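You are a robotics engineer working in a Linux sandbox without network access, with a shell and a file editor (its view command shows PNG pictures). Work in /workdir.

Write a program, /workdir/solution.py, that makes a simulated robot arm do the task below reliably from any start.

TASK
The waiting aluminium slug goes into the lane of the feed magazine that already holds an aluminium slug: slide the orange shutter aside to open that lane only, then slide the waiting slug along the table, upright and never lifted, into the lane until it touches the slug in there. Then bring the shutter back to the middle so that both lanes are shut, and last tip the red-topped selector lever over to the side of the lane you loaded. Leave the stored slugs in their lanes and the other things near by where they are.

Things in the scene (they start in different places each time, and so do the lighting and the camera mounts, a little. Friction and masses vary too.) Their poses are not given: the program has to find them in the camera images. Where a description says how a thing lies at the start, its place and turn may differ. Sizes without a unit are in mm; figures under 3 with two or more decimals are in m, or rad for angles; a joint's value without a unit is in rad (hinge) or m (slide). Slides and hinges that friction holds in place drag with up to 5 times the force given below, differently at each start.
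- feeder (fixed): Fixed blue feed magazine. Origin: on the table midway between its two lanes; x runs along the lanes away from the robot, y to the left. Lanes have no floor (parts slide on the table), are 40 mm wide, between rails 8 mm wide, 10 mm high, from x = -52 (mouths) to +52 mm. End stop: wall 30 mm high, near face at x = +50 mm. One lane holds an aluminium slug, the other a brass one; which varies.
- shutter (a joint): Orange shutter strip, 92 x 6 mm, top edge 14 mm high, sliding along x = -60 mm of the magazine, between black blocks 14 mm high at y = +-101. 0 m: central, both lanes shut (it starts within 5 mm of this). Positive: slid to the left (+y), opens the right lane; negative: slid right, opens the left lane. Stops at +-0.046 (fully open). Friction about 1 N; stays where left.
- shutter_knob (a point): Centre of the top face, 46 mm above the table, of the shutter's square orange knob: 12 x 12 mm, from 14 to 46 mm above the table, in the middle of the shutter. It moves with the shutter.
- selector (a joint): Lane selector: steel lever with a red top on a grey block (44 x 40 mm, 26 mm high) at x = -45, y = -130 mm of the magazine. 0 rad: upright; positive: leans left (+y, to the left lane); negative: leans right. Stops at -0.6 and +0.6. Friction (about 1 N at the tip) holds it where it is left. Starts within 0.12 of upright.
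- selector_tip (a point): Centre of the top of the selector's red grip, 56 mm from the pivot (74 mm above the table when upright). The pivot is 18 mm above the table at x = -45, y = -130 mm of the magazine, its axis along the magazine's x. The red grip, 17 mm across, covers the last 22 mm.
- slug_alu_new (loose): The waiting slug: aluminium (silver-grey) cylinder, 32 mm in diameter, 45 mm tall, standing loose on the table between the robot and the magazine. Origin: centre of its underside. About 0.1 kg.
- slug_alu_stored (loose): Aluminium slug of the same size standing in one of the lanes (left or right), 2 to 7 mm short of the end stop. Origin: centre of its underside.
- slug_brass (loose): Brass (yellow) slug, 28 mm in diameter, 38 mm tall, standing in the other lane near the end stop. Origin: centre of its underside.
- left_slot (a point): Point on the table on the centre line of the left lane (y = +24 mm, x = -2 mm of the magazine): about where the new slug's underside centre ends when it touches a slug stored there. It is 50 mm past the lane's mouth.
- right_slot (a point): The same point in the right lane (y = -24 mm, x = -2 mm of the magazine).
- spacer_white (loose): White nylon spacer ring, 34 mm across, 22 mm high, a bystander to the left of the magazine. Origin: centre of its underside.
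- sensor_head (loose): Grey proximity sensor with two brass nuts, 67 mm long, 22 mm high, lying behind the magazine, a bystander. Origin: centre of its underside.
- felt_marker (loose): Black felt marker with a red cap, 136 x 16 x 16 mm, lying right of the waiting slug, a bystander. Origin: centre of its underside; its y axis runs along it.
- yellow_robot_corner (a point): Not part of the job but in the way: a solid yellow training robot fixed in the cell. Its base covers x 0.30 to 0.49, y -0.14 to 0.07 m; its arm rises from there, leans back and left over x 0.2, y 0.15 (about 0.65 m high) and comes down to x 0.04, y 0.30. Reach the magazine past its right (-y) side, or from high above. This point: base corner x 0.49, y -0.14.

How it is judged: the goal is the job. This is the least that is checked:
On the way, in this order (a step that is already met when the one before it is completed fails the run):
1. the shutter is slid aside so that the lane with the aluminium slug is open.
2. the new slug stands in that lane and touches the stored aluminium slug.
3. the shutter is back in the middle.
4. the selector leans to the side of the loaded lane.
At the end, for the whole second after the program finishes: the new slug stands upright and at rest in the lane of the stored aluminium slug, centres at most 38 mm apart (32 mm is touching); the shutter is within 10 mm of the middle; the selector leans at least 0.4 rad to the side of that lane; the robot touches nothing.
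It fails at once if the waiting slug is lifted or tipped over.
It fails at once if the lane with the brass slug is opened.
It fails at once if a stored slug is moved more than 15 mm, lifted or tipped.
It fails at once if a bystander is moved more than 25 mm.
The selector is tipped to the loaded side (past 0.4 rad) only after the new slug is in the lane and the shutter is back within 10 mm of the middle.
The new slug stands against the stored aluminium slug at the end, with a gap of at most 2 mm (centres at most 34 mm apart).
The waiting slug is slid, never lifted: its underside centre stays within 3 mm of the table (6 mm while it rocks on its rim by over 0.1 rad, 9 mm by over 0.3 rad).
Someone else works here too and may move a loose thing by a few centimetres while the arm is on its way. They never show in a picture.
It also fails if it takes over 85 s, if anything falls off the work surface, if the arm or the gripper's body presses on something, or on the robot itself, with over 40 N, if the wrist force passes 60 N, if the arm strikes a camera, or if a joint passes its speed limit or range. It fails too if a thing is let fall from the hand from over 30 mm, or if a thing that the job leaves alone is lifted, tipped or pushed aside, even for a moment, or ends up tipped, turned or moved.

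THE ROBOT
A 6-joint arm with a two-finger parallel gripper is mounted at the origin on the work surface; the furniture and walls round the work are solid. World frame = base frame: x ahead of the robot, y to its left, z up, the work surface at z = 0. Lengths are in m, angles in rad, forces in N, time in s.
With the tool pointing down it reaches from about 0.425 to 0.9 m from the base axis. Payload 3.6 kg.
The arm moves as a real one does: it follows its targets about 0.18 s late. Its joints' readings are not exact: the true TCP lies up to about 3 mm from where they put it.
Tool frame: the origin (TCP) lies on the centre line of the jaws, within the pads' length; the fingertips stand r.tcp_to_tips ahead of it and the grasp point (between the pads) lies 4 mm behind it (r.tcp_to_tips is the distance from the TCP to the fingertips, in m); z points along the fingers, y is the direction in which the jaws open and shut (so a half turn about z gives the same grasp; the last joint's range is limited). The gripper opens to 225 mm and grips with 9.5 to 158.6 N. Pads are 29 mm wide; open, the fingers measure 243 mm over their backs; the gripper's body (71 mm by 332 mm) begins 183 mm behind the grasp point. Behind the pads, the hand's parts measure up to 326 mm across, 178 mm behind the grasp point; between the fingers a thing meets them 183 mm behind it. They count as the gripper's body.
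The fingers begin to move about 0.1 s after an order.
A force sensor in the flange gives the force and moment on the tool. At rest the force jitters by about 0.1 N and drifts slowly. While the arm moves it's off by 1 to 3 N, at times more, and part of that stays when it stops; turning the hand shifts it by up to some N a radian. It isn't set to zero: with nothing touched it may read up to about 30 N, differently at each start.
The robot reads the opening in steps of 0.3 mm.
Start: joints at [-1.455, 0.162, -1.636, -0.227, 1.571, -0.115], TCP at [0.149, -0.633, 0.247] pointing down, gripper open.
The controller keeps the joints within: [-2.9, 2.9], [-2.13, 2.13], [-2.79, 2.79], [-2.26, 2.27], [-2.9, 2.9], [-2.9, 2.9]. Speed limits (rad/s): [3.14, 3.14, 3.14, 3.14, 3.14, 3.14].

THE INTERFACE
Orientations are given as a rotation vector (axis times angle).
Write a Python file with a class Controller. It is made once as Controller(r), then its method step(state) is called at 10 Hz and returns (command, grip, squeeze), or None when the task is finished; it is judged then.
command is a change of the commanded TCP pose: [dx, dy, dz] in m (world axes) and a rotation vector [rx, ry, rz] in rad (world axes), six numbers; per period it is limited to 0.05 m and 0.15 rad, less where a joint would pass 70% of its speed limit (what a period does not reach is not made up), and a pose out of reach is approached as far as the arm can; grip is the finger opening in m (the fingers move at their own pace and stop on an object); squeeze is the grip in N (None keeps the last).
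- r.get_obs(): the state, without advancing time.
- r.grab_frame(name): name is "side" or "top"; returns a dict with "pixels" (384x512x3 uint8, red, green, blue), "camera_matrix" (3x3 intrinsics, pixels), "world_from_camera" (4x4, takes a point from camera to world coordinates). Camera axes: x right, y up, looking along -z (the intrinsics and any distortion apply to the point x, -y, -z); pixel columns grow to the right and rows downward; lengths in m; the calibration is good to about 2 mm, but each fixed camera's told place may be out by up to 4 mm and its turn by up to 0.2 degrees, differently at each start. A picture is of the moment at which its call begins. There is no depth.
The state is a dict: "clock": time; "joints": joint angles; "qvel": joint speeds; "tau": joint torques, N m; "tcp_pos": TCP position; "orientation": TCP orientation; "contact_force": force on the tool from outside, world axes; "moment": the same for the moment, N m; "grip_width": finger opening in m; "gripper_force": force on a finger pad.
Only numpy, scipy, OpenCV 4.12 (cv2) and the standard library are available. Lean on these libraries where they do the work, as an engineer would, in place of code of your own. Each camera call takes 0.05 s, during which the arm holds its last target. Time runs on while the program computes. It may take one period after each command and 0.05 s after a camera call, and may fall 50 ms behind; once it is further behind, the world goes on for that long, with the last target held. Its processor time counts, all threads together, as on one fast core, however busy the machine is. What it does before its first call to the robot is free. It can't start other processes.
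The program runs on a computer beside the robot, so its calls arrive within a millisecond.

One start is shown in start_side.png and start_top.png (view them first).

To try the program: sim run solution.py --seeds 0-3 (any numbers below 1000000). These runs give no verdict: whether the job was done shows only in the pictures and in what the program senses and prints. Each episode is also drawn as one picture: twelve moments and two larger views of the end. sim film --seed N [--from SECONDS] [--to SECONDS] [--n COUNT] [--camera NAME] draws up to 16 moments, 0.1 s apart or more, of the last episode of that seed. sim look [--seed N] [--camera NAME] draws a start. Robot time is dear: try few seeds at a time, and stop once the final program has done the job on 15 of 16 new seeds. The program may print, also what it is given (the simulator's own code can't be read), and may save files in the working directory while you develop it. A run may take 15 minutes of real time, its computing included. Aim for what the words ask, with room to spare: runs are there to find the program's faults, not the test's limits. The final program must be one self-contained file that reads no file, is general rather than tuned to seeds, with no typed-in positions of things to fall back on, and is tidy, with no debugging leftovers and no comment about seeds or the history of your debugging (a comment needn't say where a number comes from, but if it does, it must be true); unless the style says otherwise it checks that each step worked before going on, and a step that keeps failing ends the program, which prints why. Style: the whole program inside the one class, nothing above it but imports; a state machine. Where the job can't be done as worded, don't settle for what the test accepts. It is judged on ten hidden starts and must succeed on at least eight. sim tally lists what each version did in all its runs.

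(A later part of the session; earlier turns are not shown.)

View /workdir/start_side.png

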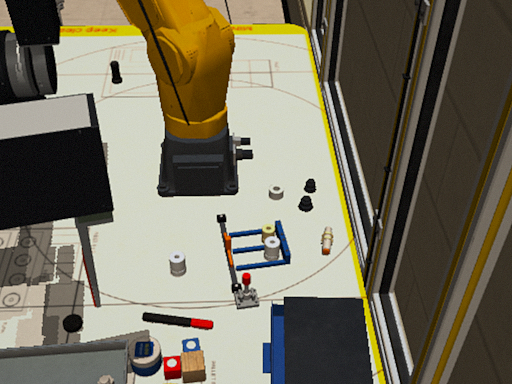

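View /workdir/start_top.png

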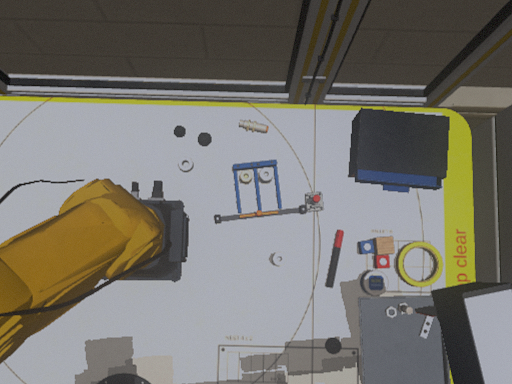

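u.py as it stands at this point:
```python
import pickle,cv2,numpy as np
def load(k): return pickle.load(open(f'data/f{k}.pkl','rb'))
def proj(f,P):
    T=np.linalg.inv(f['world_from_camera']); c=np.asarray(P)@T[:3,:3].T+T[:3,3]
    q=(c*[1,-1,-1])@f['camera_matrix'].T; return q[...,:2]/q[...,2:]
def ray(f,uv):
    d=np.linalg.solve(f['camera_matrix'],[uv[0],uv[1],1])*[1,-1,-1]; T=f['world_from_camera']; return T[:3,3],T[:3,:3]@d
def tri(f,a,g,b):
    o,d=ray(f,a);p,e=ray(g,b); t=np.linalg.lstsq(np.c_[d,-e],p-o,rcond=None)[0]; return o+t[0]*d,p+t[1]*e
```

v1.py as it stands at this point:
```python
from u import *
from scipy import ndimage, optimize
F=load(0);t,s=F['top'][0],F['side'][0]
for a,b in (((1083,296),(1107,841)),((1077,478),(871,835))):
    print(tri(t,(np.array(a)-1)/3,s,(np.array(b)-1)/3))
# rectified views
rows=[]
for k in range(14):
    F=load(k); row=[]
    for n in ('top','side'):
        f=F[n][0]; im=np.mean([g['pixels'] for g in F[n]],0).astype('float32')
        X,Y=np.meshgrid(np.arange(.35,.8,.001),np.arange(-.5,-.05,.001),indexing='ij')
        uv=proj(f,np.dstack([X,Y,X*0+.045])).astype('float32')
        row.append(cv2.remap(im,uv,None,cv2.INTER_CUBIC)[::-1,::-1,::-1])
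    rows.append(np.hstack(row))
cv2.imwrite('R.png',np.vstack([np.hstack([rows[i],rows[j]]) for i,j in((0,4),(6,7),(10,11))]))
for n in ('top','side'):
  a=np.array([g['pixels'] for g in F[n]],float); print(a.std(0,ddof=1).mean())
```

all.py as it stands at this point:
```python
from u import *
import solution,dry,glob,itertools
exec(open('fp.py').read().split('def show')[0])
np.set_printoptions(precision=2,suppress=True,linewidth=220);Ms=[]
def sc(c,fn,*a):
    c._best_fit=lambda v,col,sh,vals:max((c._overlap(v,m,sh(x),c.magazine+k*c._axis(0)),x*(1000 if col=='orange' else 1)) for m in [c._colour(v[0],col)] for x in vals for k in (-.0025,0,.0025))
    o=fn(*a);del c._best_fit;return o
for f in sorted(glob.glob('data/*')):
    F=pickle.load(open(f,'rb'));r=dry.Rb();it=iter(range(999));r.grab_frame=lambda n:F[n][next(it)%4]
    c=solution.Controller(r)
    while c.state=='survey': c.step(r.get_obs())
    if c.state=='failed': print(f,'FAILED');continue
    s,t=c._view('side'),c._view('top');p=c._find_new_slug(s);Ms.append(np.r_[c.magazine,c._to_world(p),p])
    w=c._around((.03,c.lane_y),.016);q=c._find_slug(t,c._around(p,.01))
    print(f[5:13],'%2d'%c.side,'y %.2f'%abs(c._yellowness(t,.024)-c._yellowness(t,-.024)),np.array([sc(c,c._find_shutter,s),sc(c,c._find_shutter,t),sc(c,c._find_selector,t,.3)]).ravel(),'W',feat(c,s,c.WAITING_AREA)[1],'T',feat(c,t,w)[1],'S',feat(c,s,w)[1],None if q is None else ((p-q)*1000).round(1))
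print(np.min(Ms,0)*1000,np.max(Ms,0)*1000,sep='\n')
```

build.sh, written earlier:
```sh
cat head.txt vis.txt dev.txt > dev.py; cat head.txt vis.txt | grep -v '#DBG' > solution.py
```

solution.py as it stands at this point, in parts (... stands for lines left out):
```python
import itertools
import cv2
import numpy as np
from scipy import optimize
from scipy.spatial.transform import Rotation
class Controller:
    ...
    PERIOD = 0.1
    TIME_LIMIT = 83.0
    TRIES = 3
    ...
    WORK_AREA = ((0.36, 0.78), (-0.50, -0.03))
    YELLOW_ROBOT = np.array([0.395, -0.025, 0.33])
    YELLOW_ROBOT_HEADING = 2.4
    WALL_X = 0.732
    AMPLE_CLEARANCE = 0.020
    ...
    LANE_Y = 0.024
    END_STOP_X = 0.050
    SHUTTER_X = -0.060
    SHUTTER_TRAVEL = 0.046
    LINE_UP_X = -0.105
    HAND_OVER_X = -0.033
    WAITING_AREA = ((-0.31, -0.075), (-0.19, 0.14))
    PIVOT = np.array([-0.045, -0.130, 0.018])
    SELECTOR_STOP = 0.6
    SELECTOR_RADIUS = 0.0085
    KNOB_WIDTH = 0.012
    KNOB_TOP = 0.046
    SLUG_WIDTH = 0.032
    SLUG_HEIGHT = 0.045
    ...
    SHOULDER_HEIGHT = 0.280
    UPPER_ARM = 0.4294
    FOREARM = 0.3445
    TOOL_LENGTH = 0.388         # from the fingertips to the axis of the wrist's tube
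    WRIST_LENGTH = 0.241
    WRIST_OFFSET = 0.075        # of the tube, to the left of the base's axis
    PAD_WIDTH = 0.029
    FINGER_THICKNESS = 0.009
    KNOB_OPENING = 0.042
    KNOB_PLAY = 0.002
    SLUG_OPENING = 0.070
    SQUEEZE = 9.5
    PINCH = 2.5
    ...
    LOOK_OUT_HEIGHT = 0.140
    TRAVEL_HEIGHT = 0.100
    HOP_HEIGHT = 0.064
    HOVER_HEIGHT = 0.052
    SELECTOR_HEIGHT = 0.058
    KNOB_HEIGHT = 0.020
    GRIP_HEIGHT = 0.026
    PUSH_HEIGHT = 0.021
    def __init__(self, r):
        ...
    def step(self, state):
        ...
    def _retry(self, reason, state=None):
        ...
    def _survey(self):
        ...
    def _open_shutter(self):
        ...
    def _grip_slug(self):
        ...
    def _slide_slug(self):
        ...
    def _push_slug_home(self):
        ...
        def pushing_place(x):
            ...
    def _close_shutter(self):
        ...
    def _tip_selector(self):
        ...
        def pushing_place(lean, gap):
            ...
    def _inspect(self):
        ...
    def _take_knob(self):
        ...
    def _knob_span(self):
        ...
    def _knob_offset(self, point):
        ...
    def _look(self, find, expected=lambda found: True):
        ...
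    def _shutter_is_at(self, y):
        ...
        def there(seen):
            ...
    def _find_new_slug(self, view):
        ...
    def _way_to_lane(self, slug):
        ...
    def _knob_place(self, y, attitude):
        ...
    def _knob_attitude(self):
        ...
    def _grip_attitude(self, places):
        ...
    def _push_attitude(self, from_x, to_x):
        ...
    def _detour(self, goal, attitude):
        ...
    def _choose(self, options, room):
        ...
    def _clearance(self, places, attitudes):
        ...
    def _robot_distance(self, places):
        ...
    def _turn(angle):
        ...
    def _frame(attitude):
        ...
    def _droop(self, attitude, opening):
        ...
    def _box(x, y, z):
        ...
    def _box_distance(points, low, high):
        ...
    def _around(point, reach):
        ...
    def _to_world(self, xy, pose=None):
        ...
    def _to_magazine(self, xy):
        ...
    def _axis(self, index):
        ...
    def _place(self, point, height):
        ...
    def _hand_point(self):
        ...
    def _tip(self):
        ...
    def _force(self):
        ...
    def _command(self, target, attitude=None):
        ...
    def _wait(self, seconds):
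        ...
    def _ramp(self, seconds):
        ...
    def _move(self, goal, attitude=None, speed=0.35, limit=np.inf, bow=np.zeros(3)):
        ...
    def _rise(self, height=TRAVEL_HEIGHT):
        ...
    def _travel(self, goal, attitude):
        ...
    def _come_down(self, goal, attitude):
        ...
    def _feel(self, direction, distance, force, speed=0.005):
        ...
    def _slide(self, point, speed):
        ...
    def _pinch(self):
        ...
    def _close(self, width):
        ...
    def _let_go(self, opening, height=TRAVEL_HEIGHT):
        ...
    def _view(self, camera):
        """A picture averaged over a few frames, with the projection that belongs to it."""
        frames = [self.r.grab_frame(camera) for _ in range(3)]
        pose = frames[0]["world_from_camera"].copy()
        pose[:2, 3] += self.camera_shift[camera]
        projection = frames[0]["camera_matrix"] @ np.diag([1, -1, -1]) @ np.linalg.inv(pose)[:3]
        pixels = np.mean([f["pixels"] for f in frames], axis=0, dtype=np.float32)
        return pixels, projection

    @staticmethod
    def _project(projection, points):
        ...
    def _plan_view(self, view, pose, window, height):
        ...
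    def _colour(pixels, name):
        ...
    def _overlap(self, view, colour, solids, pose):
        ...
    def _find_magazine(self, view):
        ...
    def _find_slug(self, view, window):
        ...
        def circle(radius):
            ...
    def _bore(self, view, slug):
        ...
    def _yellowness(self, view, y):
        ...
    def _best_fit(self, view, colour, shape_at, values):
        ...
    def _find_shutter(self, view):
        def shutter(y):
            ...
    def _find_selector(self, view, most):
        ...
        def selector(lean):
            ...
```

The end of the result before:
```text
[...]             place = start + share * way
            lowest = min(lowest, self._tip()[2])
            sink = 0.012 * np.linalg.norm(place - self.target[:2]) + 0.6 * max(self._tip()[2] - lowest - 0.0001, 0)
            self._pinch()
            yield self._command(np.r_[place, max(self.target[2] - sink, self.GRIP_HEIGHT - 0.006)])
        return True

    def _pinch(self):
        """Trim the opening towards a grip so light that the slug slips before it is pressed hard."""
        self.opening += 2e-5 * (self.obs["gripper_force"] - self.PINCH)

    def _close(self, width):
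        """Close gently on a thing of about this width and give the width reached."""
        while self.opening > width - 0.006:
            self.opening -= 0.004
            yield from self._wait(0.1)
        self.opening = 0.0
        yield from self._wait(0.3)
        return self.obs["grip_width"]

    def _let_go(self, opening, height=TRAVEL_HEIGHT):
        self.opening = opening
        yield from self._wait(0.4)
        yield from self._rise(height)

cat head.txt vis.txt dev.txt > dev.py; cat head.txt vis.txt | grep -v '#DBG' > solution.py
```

```bash
cd /workdir && sed -n 308,384p head.txt; cat > v1.py <<'E'
from u import *
ims=[]
for n in ['g2918779','g2992098','g3061359']:
    F=pickle.load(open(f'data/{n}.pkl','rb'))
    ims.append(np.hstack([F['top'][0]['pixels'],F['side'][0]['pixels']]))
cv2.imwrite('v1.png',cv2.resize(np.vstack(ims)[...,::-1],None,fx=1.4,fy=1.4,interpolation=cv2.INTER_CUBIC))
E
python3 v1.py
```

View /workdir/v1.png

```text
              f"shutter at {shutter * 1000:.0f} mm, selector at {selector:.2f} rad.")
        return "done"

    # ------------------------------------------------------------------ shared steps and checks

    def _take_knob(self):
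        """Grip the shutter's knob, then leave it some play so that the hand cannot bind on it."""
        attitude = self._knob_attitude()
        # A little towards the middle, so that closing does not force the shutter against its stop.
        place = self._knob_place(0.95 * self.shutter, attitude)
        self.opening = self.KNOB_OPENING
        if (yield from self._come_down(place, attitude)):
            expected = self._knob_span() + (self.KNOB_TOP - self.target[2]) * np.sin(attitude[2])
            self.knob_width = yield from self._close(expected)
            print('knob',self.knob_width,expected,self.attitude-[self.magazine[2],0,0]) #DBG
            if abs(self.knob_width - expected) < 0.005:
                self.opening = self.knob_width + self.KNOB_PLAY
                yield from self._wait(0.2)
                return True
        yield from self._let_go(self.KNOB_OPENING)
        yield from self._shutter_is_at(self.shutter)
        return False

    def _knob_span(self):
        """The width of the knob's top face, measured the way the jaws close."""
        return self.KNOB_WIDTH * np.abs(self._frame(self.attitude - [self.magazine[2], 0, 0])[:2, 1]).sum()

    def _knob_offset(self, point):
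        """With the knob pressed to its stop: from where it was seen to where it is felt, across the jaws."""
        across = self._frame(self.attitude)[:, 1]
        play = self.obs["grip_width"] - self.knob_width
        # The left pad, which leans over the knob if either does, measured it at its top edge.
        left_pad = self._tip() @ across + (self.knob_width + self.side * play) / 2
        left_edge = np.r_[self._to_world(point), self.KNOB_TOP] @ across + self._knob_span() / 2
        return (left_pad - left_edge) * across[:2] / (across[:2] @ across[:2])

    def _look(self, find, expected=lambda found: True):
        """Look from the side; in case the arm or its shadow was in the way, draw back for a second look."""
        found = find(self._view("side"))
        if found is None or not expected(found):
            yield from self._travel(*self.home)
            found = find(self._view("side"))
        return found

    def _shutter_is_at(self, y):
        """Lift the hand upright out of the side camera's way and see where the shutter is."""
        def there(seen):
            return abs(seen - y) < 0.008

        places = [self._place((x, -self.LANE_Y), self.LOOK_OUT_HEIGHT) for x in (-0.03, -0.06, -0.09)]
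        attitudes = [(self.magazine[2] - skew, 0, 0) for skew in (0, 0.2, 0.4, 0.6)]
        attitude, place = self._choose(list(itertools.product(attitudes, places)),
                                       self._clearance(places, attitudes).ravel())
        yield from self._travel(place, attitude)
        seen = yield from self._look(self._find_shutter, there)
        print('shutter',seen) #DBG
        if seen is None:
            return False
        self.shutter = y if there(seen) else seen
        return there(seen)

    def _find_new_slug(self, view):
        """Look in front of the magazine, then in the open lane."""
        slug = self._find_slug(view, self.WAITING_AREA)
        if slug is None:
            slug = self._find_slug(view, ((self.WAITING_AREA[0][1], 0.008), (self.lane_y - 0.010, self.lane_y + 0.010)))
        return slug

    # ------------------------------------------------------------------ planning

    def _way_to_lane(self, slug):
        """Points that take the slug to the front of the lane, clear of the shutter."""
        back_away = [(self.LINE_UP_X, slug[1])] if slug[0] > self.LINE_UP_X + 0.005 else []
        return back_away + [(self.LINE_UP_X, self.lane_y)]

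    def _knob_place(self, y, attitude):
        """Where the fingertips go to hold the knob, high enough for the open fingers to clear the strip."""
```

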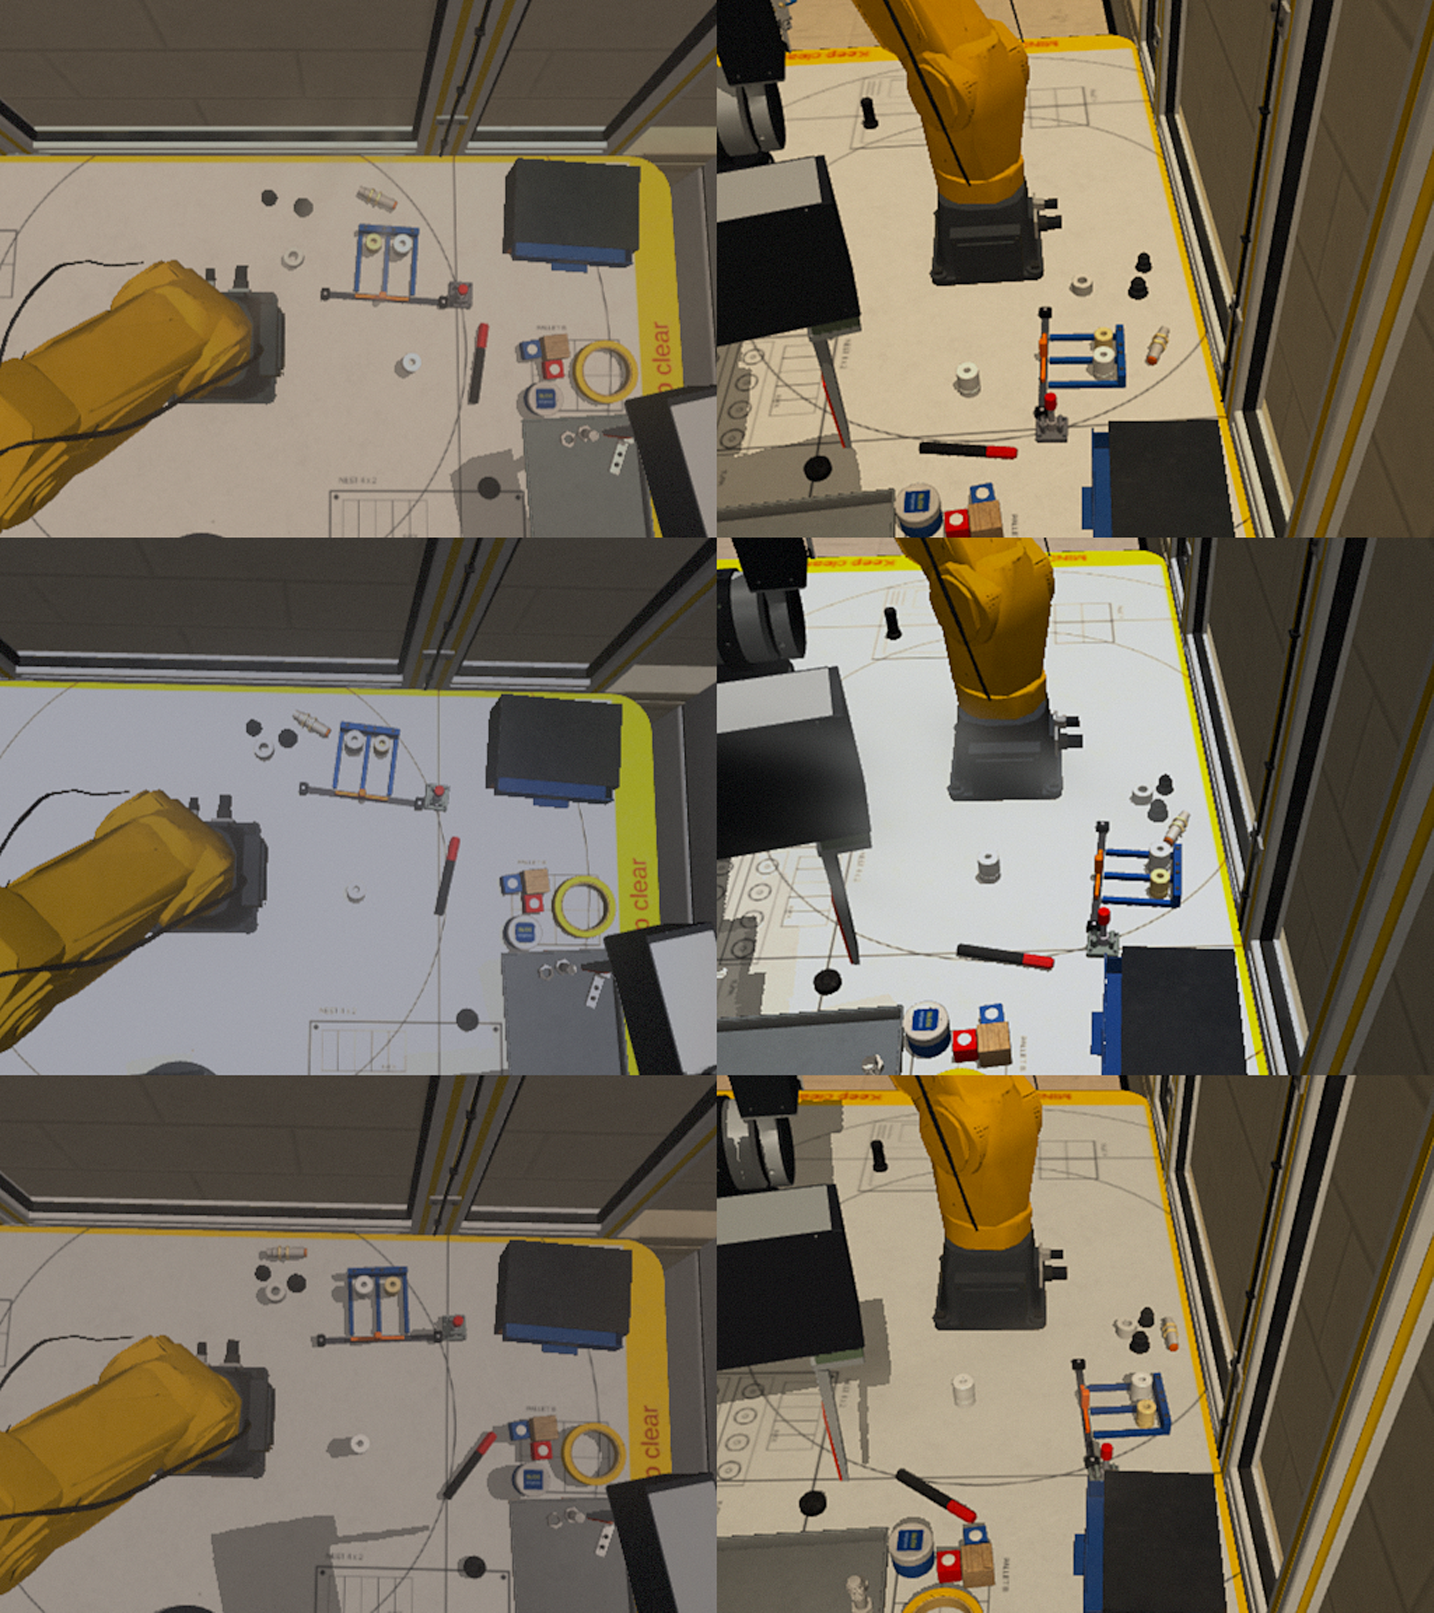

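```bash
cd /workdir && cat > wb.py <<'E'
from u import *
import solution,dry,glob
np.set_printoptions(precision=2,suppress=True,linewidth=220)
for f in sorted(glob.glob('data/*')):
    F=pickle.load(open(f,'rb'));r=dry.Rb();it=iter(range(999));r.grab_frame=lambda n:F[n][next(it)%4]
    c=solution.Controller(r);o=[]
    for n in('top','side'):
        v=c._view(n);p,_=c._plan_view(v,np.zeros(3),c.WORK_AREA,.01);p=p.reshape(-1,3)
        t=np.median(p,0);g=p.mean(1);d=p[g<np.percentile(g,1)].mean(0)
        b=(p[:,2]-p[:,0])/(p.sum(1)+30)
        o+=[t.round(),d.round(),np.percentile(b,99).round(2)]
    print(f[5:13],*o)
E
python3 wb.py
```

```text
f0.pkl [166. 152. 135.] [20. 19. 19.] 0.24 [207. 184. 147.] [1. 1. 4.] 0.42
f1.pkl [168. 157. 146.] [23. 22. 22.] 0.27 [195. 181. 157.] [0. 1. 3.] 0.44
f10.pkl [179. 164. 151.] [39. 36. 33.] 0.18 [198. 177. 143.] [31. 26. 20.] 0.18
f11.pkl [168. 156. 147.] [18. 17. 18.] 0.25 [201. 184. 160.] [27. 23. 18.] 0.19
f12.pkl [171. 169. 160.] [19. 18. 19.] 0.27 [212. 201. 179.] [-5. -4.  2.] 0.46
f13.pkl [162. 153. 144.] [42. 38. 35.] 0.17 [208. 194. 172.] [-4. -1.  6.] 0.46
f2.pkl [177. 164. 151.] [19. 18. 19.] 0.25 [221. 206. 179.] [0. 0. 2.] 0.43
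f3.pkl [165. 154. 146.] [22. 21. 22.] 0.28 [191. 175. 151.] [-2. -1.  4.] 0.44
f4.pkl [171. 176. 178.] [20. 19. 20.] 0.27 [175. 180. 160.] [17. 17. 14.] 0.28
f5.pkl [165. 170. 167.] [19. 18. 19.] 0.27 [197. 202. 175.] [-3. -4.  1.] 0.42
f6.pkl [144. 143. 149.] [35. 34. 32.] 0.17 [185. 187. 173.] [-3. -2.  2.] 0.46
f7.pkl [147. 147. 138.] [16. 16. 16.] 0.28 [218. 215. 190.] [10.  9. 12.] 0.33
f8.pkl [164. 166. 156.] [19. 18. 19.] 0.27 [216. 212. 185.] [24. 23. 19.] 0.26
f9.pkl [168. 176. 165.] [21. 20. 20.] 0.25 [197. 206. 164.] [27. 27. 20.] 0.2
g2839583 [175. 167. 156.] [20. 19. 20.] 0.27 [193. 180. 157.] [-4. -2.  2.] 0.45
g2843660 [171. 158. 144.] [51. 46. 41.] 0.11 [215. 193. 159.] [0. 1. 5.] 0.41
g2856245 [175. 175. 168.] [20. 20. 21.] 0.28 [194. 186. 166.] [4. 5. 8.] 0.38
g2863868 [158. 148. 136.] [21. 20. 20.] 0.26 [203. 183. 157.] [35. 30. 24.] 0.23
g2864022 [177. 164. 151.] [23. 23. 24.] 0.26 [195. 177. 145.] [0. 2. 6.] 0.43
g2865187 [154. 143. 133.] [44. 40. 36.] 0.12 [178. 159. 133.] [11. 10.  9.] 0.25
g2865745 [170. 158. 149.] [25. 24. 24.] 0.24 [198. 185. 162.] [20. 18. 15.] 0.24
g2869236 [160. 151. 143.] [17. 17. 17.] 0.26 [218. 208. 189.] [-3. -1.  4.] 0.46
g2878215 [171. 158. 145.] [42. 38. 34.] 0.16 [187. 172. 147.] [-1. -0.  3.] 0.42
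g2886653 [147. 153. 138.] [43. 42. 36.] 0.13 [187. 193. 147.] [-4. -3.  2.] 0.39
g2891215 [151. 154. 159.] [35. 34. 32.] 0.21 [183. 190. 173.] [-3. -3.  1.] 0.44
g2898913 [168. 167. 155.] [20. 19. 20.] 0.27 [217. 209. 183.] [-6. -5.  1.] 0.45
g2899236 [172. 159. 147.] [19. 19. 19.] 0.28 [188. 174. 146.] [20. 17. 13.] 0.21
g2915143 [178. 160. 141.] [52. 46. 40.] 0.1 [200. 174. 136.] [21. 17. 14.] 0.21
g2918290 [158. 147. 137.] [34. 31. 28.] 0.15 [203. 186. 160.] [23. 20. 16.] 0.2
g2918779 [175. 161. 146.] [50. 45. 39.] 0.1 [204. 186. 153.] [-0.  0.  2.] 0.45
g2927145 [167. 167. 166.] [19. 18. 19.] 0.28 [181. 180. 160.] [-3. -2.  0.] 0.46
g2939612 [175. 169. 156.] [21. 20. 21.] 0.28 [189. 171. 143.] [-2. -1.  2.] 0.45
g2942034 [162. 150. 137.] [20. 19. 19.] 0.25 [195. 177. 146.] [-1. -0.  1.] 0.41
g2942974 [163. 162. 148.] [19. 18. 18.] 0.27 [190. 178. 145.] [-2. -1.  1.] 0.45
g2949405 [181. 172. 164.] [21. 20. 21.] 0.28 [186. 174. 155.] [-3. -2.  1.] 0.45
g2964154 [150. 147. 133.] [24. 23. 22.] 0.18 [196. 183. 152.] [-4. -3.  1.] 0.44
g2989668 [153. 158. 144.] [20. 19. 20.] 0.25 [187. 184. 149.] [-1. -0.  2.] 0.41
g2990151 [151. 156. 143.] [19. 18. 19.] 0.26 [210. 201. 166.] [-3. -2.  3.] 0.43
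g2992098 [160. 161. 169.] [44. 43. 42.] 0.19 [207. 209. 208.] [2. 3. 8.] 0.46
g3041869 [175. 176. 167.] [19. 19. 20.] 0.28 [211. 203. 183.] [-4. -3.  1.] 0.45
g3048803 [156. 163. 160.] [19. 19. 18.] 0.25 [183. 192. 165.] [-2. -2.  2.] 0.41
g3060747 [161. 169. 156.] [21. 21. 21.] 0.25 [206. 207. 162.] [26. 24. 19.] 0.23
g3061359 [151. 142. 133.] [37. 34. 32.] 0.15 [184. 170. 145.] [9. 8. 7.] 0.28
g3075028 [168. 172. 182.] [20. 19. 19.] 0.27 [192. 198. 186.] [-2. -2.  1.] 0.44
g3077596 [163. 152. 138.] [41. 38. 33.] 0.13 [188. 169. 139.] [29. 27. 24.] 0.18
g3078732 [162. 153. 146.] [22. 21. 22.] 0.28 [196. 184. 163.] [9. 9. 9.] 0.45
g3100525 [167. 169. 150.] [20. 19. 19.] 0.25 [205. 198. 157.] [1. 2. 7.] 0.36
g3135340 [150. 154. 137.] [34. 32. 29.] 0.17 [204. 204. 164.] [-3. -3.  2.] 0.42
g3137388 [170. 177. 156.] [44. 42. 37.] 0.16 [193. 198. 154.] [-3. -4. -0.] 0.4
g3158710 [133. 123. 113.] [45. 41. 37.] 0.14 [127. 114.  95.] [17. 14. 12.] 0.26
g3166293 [159. 152. 143.] [34. 32. 30.] 0.17 [215. 198. 174.] [-0.  0.  2.] 0.44
g3178326 [157. 157. 149.] [41. 39. 36.] 0.15 [186. 179. 158.] [-3. -2.  2.] 0.46
g3196045 [171. 167. 151.] [21. 20. 20.] 0.25 [184. 166. 134.] [-2. -1.  2.] 0.42
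g3259154 [160. 160. 155.] [45. 44. 41.] 0.14 [199. 187. 164.] [2. 2. 3.] 0.45
```

```bash
cd /workdir && cp vis.txt vis_old.txt && cp head.txt head_old.txt && cp solution.py sol_old.py && cat dev.txt ins.py; ls log_* | wc -l; ls -la log_* | head -40
python3 - <<'E'
s=open('vis.txt').read()
s=s.replace('''        return pixels, projection

''','''        return self._balance((pixels, projection))

    def _balance(self, view):
        """Take out haze and the light's tint: the darkest things become black and the table grey."""
        sample = self._plan_view(view, np.zeros(3), self.WORK_AREA, 0.0)[0][::3, ::3].reshape(-1, 3)
        black, table = np.percentile(sample, (1, 50), axis=0).astype(np.float32)
        return np.maximum(view[0] - black, 0) * (170 / np.maximum(table - black, 1)), view[1]

''',1)
open('vis.txt','w').write(s)
E
sh build.sh; python3 all.py
```

```text

_step=Controller.step
import pickle,os
def step(s,st):
    if not hasattr(s,'log'): s.log=[]; s.views=[]; s.name=None
    o=_step(s,st)
    if s.name!=s.state: print(round(st['clock'],1),s.state); s.name=s.state
    s.log.append((st,s.target.copy(),s.attitude[0],s.zero_force,s.state,s.opening))
    if o is None:
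        n='log_%d.pkl'%(abs(s.magazine[0]*1e4)); print(n,s.magazine); pickle.dump((s.log,s.views,s.magazine,s.side),open(n,'wb'))
    return o
Controller.step=step
_view=Controller._view
def view(s,c):
    v=_view(s,c); s.views.append((s.obs['clock'],c,v)); return v
Controller._view=view
from u import *
import solution,dry,glob,itertools
exec(open('fp.py').read().split('def show')[0])
c=solution.Controller(dry.Rb())
for f in glob.glob('log_*'):
    L,V,M,side=pickle.load(open(f,'rb'));c.magazine=M;t=V[-1][2]
    print(f,c._find_shutter(t),c._find_selector(t,.66))
    for x,r in ((.032,.01),(0,.012)): w=c._around((x,side*.024),r);print(c._find_slug(t,w),feat(c,t,w),feat(c,V[-4][2],w))
2
-rw-r--r-- 1 agent agent 19240684 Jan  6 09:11 log_5686.pkl
-rw-r--r-- 1 agent agent 16892507 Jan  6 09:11 log_5951.pkl
f0.pkl -1 y 0.23 [0.92 6.   0.88 4.   0.94 0.  ] W 0.48 rim 7.3 br 1.11 sd 0.01 T 0.57 rim 12.5 br 1.17 sd 0.01 S 0.85 rim 12.0 br 1.66 sd 0.02 [ 1.  -0.8]
f1.pkl -1 y 0.21 [0.86 4.   0.88 2.   0.93 0.04] W 0.67 rim 7.3 br 1.10 sd 0.01 T 0.48 rim 11.7 br 1.31 sd 0.01 S 0.96 rim 9.5 br 1.56 sd 0.03 [-1.5 -0.3]
f10.pkl -1 y 0.23 [ 0.42 13.    0.79  2.    0.93 -0.1 ] W 0.41 rim 7.4 br 1.10 sd 0.02 T 0.58 rim 11.9 br 1.23 sd 0.01 S 0.59 rim 9.9 br 1.46 sd 0.02 [-1.  -0.5]
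f11.pkl  1 y 0.22 [ 0.5   7.    0.88 -4.    0.94  0.  ] W 0.49 rim 7.5 br 1.10 sd 0.01 T 0.84 rim 12.6 br 1.59 sd 0.01 S 0.59 rim 8.4 br 1.17 sd 0.03 [-3.  -0.5]
f12.pkl -1 y 0.19 [ 0.88 -1.    0.87 -3.    0.91  0.08] W 0.69 rim 7.4 br 1.05 sd 0.01 T 0.41 rim 11.2 br 1.11 sd 0.01 S 1.17 rim 11.9 br 1.70 sd 0.01 [ 2.3 -1.5]
f13.pkl -1 y 0.26 [ 0.9  -3.    0.83 -5.    0.96 -0.08] W 0.64 rim 7.1 br 1.08 sd 0.02 T 0.63 rim 12.7 br 1.33 sd 0.01 S 1.00 rim 11.6 br 1.70 sd 0.02 [-0.3  0.8]
f2.pkl -1 y 0.22 [ 0.87 -2.    0.85 -3.    0.92 -0.06] W 0.72 rim 8.8 br 1.12 sd 0.01 T 0.85 rim 12.0 br 1.59 sd 0.01 S 1.15 rim 11.3 br 1.81 sd 0.01 [-1.3 -1.3]
f3.pkl -1 y 0.22 [ 0.89  3.    0.86  2.    0.93 -0.02] W 0.79 rim 7.6 br 1.11 sd 0.02 T 0.52 rim 13.0 br 1.18 sd 0.01 S 1.20 rim 12.4 br 1.81 sd 0.02 [ 0.3 -1. ]
f4.pkl -1 y 0.19 [ 0.64  5.    0.88 -3.    0.95  0.02] W 0.68 rim 6.8 br 1.02 sd 0.01 T 0.39 rim 10.8 br 1.08 sd 0.01 S 0.98 rim 12.1 br 1.57 sd 0.01 [-1.  -0.8]
f5.pkl  1 y 0.21 [ 0.82 -2.    0.82 -5.    0.94  0.06] W 0.68 rim 7.0 br 1.02 sd 0.02 T 0.46 rim 10.8 br 1.14 sd 0.01 S 0.66 rim 7.6 br 1.03 sd 0.01 [-3.  -0.8]
f6.pkl  1 y 0.11 [ 0.86  1.    0.82 -1.    0.91  0.02] W 0.58 rim 6.4 br 1.03 sd 0.01 T 0.59 rim 11.3 br 1.11 sd 0.01 S 0.75 rim 10.7 br 1.34 sd 0.01 [0.8 1.3]
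f7.pkl -1 y 0.19 [ 0.83  5.    0.89  0.    0.93 -0.02] W 0.75 rim 7.5 br 1.03 sd 0.02 T 0.42 rim 11.5 br 1.07 sd 0.01 S 1.09 rim 11.3 br 1.62 sd 0.02 [ 0.5 -1.3]
f8.pkl  1 y 0.15 [ 0.65  3.    0.84 -5.    0.94 -0.04] W 0.65 rim 7.0 br 1.04 sd 0.01 T 0.69 rim 10.9 br 1.30 sd 0.01 S 0.69 rim 8.6 br 1.04 sd 0.01 [0.  0.3]
f9.pkl  1 y 0.25 [ 0.62  6.    0.9  -1.    0.95  0.02] W 0.61 rim 6.8 br 1.02 sd 0.01 T 0.46 rim 11.3 br 1.08 sd 0.01 S 0.57 rim 8.8 br 1.04 sd 0.01 [-0.3  0.3]
g2839583 -1 y 0.25 [ 0.83  6.    0.85  4.    0.93 -0.12] W 0.71 rim 7.1 br 1.05 sd 0.02 T 0.45 rim 10.4 br 1.18 sd 0.01 S 1.17 rim 11.7 br 1.76 sd 0.02 [0.8 0.3]
g2843660  1 y 0.26 [0.88 3.   0.87 1.   0.95 0.04] W 0.94 rim 7.4 br 1.88 sd 0.01 T 0.60 rim 13.0 br 1.40 sd 0.01 S 0.50 rim 8.8 br 1.10 sd 0.01 [-0.3 -0.3]
g2856245 -1 y 0.19 [0.9  6.   0.86 3.   0.93 0.06] W 0.60 rim 7.0 br 1.05 sd 0.02 T 0.41 rim 10.4 br 1.10 sd 0.01 S 0.93 rim 9.7 br 1.79 sd 0.02 [ 1.  -2.7]
g2863868  1 y 0.23 [ 0.8   5.    0.88  1.    0.92 -0.08] W 0.49 rim 7.7 br 1.98 sd 0.01 T 0.69 rim 11.7 br 1.52 sd 0.01 S 0.25 rim 8.3 br 1.11 sd 0.02 [ 0.  -0.3]
g2864022  1 y 0.22 [ 0.92  4.    0.89  3.    0.97 -0.02] W 0.62 rim 7.5 br 1.12 sd 0.02 T 0.81 rim 9.8 br 1.60 sd 0.01 S 0.61 rim 7.4 br 1.13 sd 0.02 [ 0.5 -0.3]
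g2865187  1 y 0.23 [ 0.83  0.    0.82 -3.    0.95  0.1 ] W 0.58 rim 8.1 br 1.12 sd 0.02 T 0.98 rim 12.5 br 1.55 sd 0.01 S 0.63 rim 8.5 br 1.13 sd 0.02 [-0.8  2. ]
g2865745  1 y 0.22 [0.68 7.   0.9  0.   0.96 0.04] W 0.62 rim 7.9 br 1.10 sd 0.02 T 0.93 rim 12.9 br 1.63 sd 0.01 S 0.70 rim 9.1 br 1.20 sd 0.02 [0.3 0.3]
g2869236  1 y 0.25 [ 0.87  3.    0.85 -1.    0.91  0.06] W 0.70 rim 7.4 br 1.09 sd 0.01 T 0.89 rim 12.3 br 1.41 sd 0.01 S 0.96 rim 8.8 br 1.34 sd 0.01 [1.  0.5]
g2878215  1 y 0.23 [ 0.83  1.    0.86 -2.    0.97 -0.02] W 0.72 rim 7.6 br 1.09 sd 0.02 T 0.58 rim 12.6 br 1.39 sd 0.01 S 0.71 rim 7.7 br 1.10 sd 0.02 [-2.3 -0.5]
g2886653  1 y 0.26 [ 0.83  1.    0.82 -2.    0.96  0.06] W 0.71 rim 7.2 br 1.05 sd 0.02 T 0.43 rim 11.6 br 1.15 sd 0.01 S 0.65 rim 7.7 br 1.05 sd 0.01 [-1.3  0.3]
g2891215  1 y 0.17 [ 0.81  2.    0.87 -1.    0.94 -0.04] W 0.61 rim 6.7 br 1.04 sd 0.02 T 0.43 rim 10.2 br 1.12 sd 0.01 S 0.58 rim 9.0 br 1.04 sd 0.01 [0. 0.]
g2898913 -1 y 0.26 [0.84 4.   0.86 1.   0.93 0.1 ] W 0.74 rim 7.6 br 1.05 sd 0.01 T 0.44 rim 10.8 br 1.17 sd 0.01 S 1.33 rim 12.2 br 1.86 sd 0.01 [-0.5 -0.8]
g2899236 -1 y 0.26 [ 0.66  5.    0.88 -4.    0.91 -0.08] W 0.68 rim 7.5 br 1.09 sd 0.02 T 0.79 rim 12.2 br 1.34 sd 0.01 S 1.42 rim 12.8 br 2.08 sd 0.02 [ 1.  -1.5]
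g2915143 -1 y 0.23 [ 0.64 -1.    0.75 -4.    0.93  0.06] W 0.66 rim 7.5 br 1.12 sd 0.01 T 0.71 rim 11.8 br 1.37 sd 0.02 S 1.11 rim 12.5 br 1.95 sd 0.02 [ 0.8 -1.5]
g2918290 -1 y 0.23 [ 0.64 12.    0.84  2.    0.91 -0.06] W 0.65 rim 7.4 br 1.07 sd 0.02 T 1.10 rim 13.4 br 1.57 sd 0.01 S 1.35 rim 12.8 br 2.12 sd 0.02 [-0.8 -0.3]
g2918779 -1 y 0.26 [0.95 5.   0.79 3.   0.94 0.06] W 0.52 rim 7.6 br 1.08 sd 0.01 T 0.65 rim 12.2 br 1.21 sd 0.01 S 0.91 rim 10.8 br 1.72 sd 0.01 [-1.  -1.3]
g2927145 -1 y 0.14 [ 0.84 10.    0.86  5.    0.93 -0.08] W 0.65 rim 6.9 br 1.03 sd 0.01 T 0.42 rim 10.4 br 1.05 sd 0.01 S 0.98 rim 11.6 br 1.70 sd 0.01 [ 1.  -3.5]
g2939612 -1 y 0.26 [ 0.9   0.    0.86 -1.    0.93  0.1 ] W 0.57 rim 7.1 br 1.08 sd 0.01 T 0.54 rim 12.4 br 1.18 sd 0.01 S 0.98 rim 12.0 br 1.82 sd 0.01 [ 1.  -1.8]
g2942034 -1 y 0.22 [0.88 4.   0.88 3.   0.93 0.02] W 0.74 rim 7.8 br 1.10 sd 0.01 T 1.20 rim 12.7 br 1.85 sd 0.02 S 1.36 rim 12.9 br 2.08 sd 0.02 [0.5 0. ]
g2942974  1 y 0.27 [ 0.94  1.    0.91 -1.    0.94 -0.04] W 0.57 rim 7.1 br 1.05 sd 0.01 T 0.36 rim 11.5 br 1.12 sd 0.01 S 0.50 rim 8.7 br 1.09 sd 0.01 [-1.8  1. ]
g2949405 -1 y 0.25 [ 0.86 -4.    0.89 -4.    0.94  0.  ] W 0.74 rim 7.4 br 1.10 sd 0.01 T 0.41 rim 10.8 br 1.11 sd 0.01 S 1.26 rim 10.5 br 1.88 sd 0.01 [0.  0.3]
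g2964154 -1 y 0.18 [ 0.88 -2.    0.81 -4.    0.92  0.08] W 0.68 rim 7.4 br 1.06 sd 0.01 T 0.61 rim 11.0 br 1.19 sd 0.01 S 1.31 rim 12.8 br 1.99 sd 0.02 [2.  0.3]
g2989668  1 y 0.27 [ 0.86  7.    0.89  3.    0.96 -0.06] W 0.60 rim 7.0 br 1.05 sd 0.02 T 0.34 rim 11.1 br 1.11 sd 0.01 S 0.60 rim 8.0 br 1.06 sd 0.01 [-1.5  0.3]
g2990151 -1 y 0.27 [0.86 5.   0.86 2.   0.94 0.02] W 0.61 rim 6.9 br 1.05 sd 0.01 T 0.36 rim 10.8 br 1.12 sd 0.01 S 1.01 rim 12.3 br 1.70 sd 0.01 [ 0.  -1.8]
g2992098  1 y 0.04 [0.85 5.   0.83 0.   0.92 0.08] W 0.60 rim 5.8 br 0.99 sd 0.02 T 0.61 rim 10.5 br 1.12 sd 0.01 S 0.72 rim 9.1 br 1.04 sd 0.02 [ 0.8 -2.5]
g3041869 -1 y 0.17 [0.82 3.   0.86 1.   0.94 0.02] W 0.71 rim 7.0 br 1.03 sd 0.02 T 0.86 rim 11.6 br 1.38 sd 0.01 S 1.53 rim 12.3 br 2.06 sd 0.01 [-0.3 -0.3]
g3048803  1 y 0.21 [ 0.81 16.    0.8   5.    0.93 -0.04] W 0.60 rim 6.8 br 1.03 sd 0.01 T 0.44 rim 10.4 br 1.13 sd 0.01 S 0.69 rim 9.7 br 1.18 sd 0.01 [1.5 5. ]
g3060747  1 y 0.23 [0.7  7.   0.91 1.   0.95 0.04] W 0.51 rim 6.7 br 1.04 sd 0.02 T 0.46 rim 10.7 br 1.20 sd 0.01 S 0.53 rim 8.0 br 1.05 sd 0.01 [-1.   0.3]
g3061359  1 y 0.23 [0.87 4.   0.75 3.   0.95 0.  ] W 0.15 rim 2.3 br 0.71 sd 0.12 T 1.12 rim 11.9 br 1.88 sd 0.02 S 0.35 rim 9.4 br 1.04 sd 0.02 [ 0.8 -1.5]
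g3075028  1 y 0.16 [0.88 7.   0.87 2.   0.92 0.06] W 0.64 rim 6.9 br 1.03 sd 0.01 T 0.40 rim 11.0 br 1.06 sd 0.01 S 0.71 rim 8.1 br 1.16 sd 0.01 [-1.5  0.5]
g3077596 -1 y 0.28 [ 0.69  2.    0.83 -1.    0.94  0.12] W 0.74 rim 7.9 br 1.08 sd 0.02 T 0.78 rim 12.4 br 1.35 sd 0.01 S 1.59 rim 13.5 br 2.24 sd 0.01 [ 0.  -0.5]
g3078732 -1 y 0.22 [ 0.9   7.    0.89  5.    0.94 -0.04] W 0.54 rim 7.5 br 1.08 sd 0.01 T 0.74 rim 12.0 br 1.47 sd 0.01 S 0.89 rim 10.9 br 1.73 sd 0.02 [ 0.  -0.3]
g3100525 -1 y 0.27 [ 0.82  0.    0.85 -4.    0.93  0.04] W 0.65 rim 7.1 br 1.06 sd 0.01 T 0.67 rim 11.3 br 1.24 sd 0.01 S 1.16 rim 11.4 br 1.84 sd 0.02 [-1.8 -0.5]
g3135340  1 y 0.27 [ 0.86  0.    0.83 -1.    0.97 -0.08] W 0.71 rim 7.4 br 1.06 sd 0.01 T 0.57 rim 12.0 br 1.28 sd 0.01 S 0.72 rim 11.0 br 1.13 sd 0.01 [-0.8 -0.8]
g3137388 -1 y 0.28 [ 0.73  4.    0.8   0.    0.93 -0.1 ] W 0.78 rim 7.2 br 1.02 sd 0.02 T 0.43 rim 11.8 br 1.17 sd 0.01 S 1.61 rim 12.5 br 2.13 sd 0.01 [ 0.3 -1. ]
g3158710 -1 y 0.23 [ 0.67  8.    0.83  0.    0.92 -0.1 ] W 0.55 rim 9.2 br 1.09 sd 0.02 T 0.45 rim 11.2 br 1.15 sd 0.02 S 0.47 rim 10.8 br 1.38 sd 0.02 [-0.3 -1.5]
g3166293  1 y 0.27 [ 0.89 -2.    0.79 -5.    0.92 -0.12] W 0.61 rim 7.2 br 1.07 sd 0.01 T 0.47 rim 12.7 br 1.23 sd 0.01 S 0.80 rim 10.0 br 1.26 sd 0.02 [-1.   0.3]
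g3178326  1 y 0.20 [0.86 4.   0.8  1.   0.93 0.1 ] W 0.63 rim 7.1 br 1.04 sd 0.02 T 0.87 rim 12.0 br 1.56 sd 0.01 S 0.72 rim 11.8 br 1.21 sd 0.02 [0.8 1. ]
g3196045  1 y 0.26 [ 0.92  5.    0.84  2.    0.93 -0.08] W 0.46 rim 7.4 br 1.06 sd 0.02 T 0.44 rim 10.4 br 1.13 sd 0.01 S 0.51 rim 8.8 br 1.09 sd 0.01 [-0.3  0.8]
g3259154  1 y 0.26 [ 0.93  5.    0.71  3.    0.91 -0.1 ] W 0.24 rim 7.0 br 1.05 sd 0.01 T 1.00 rim 11.9 br 1.62 sd 0.01 S 0.39 rim 8.7 br 1.04 sd 0.01 [ 0.  -0.3]
[ 517.72 -344.47 -137.27  350.3  -371.92 -247.25 -157.  ]
[ 637.83 -213.91  133.14  484.86 -197.55 -109.75   81.75]
```

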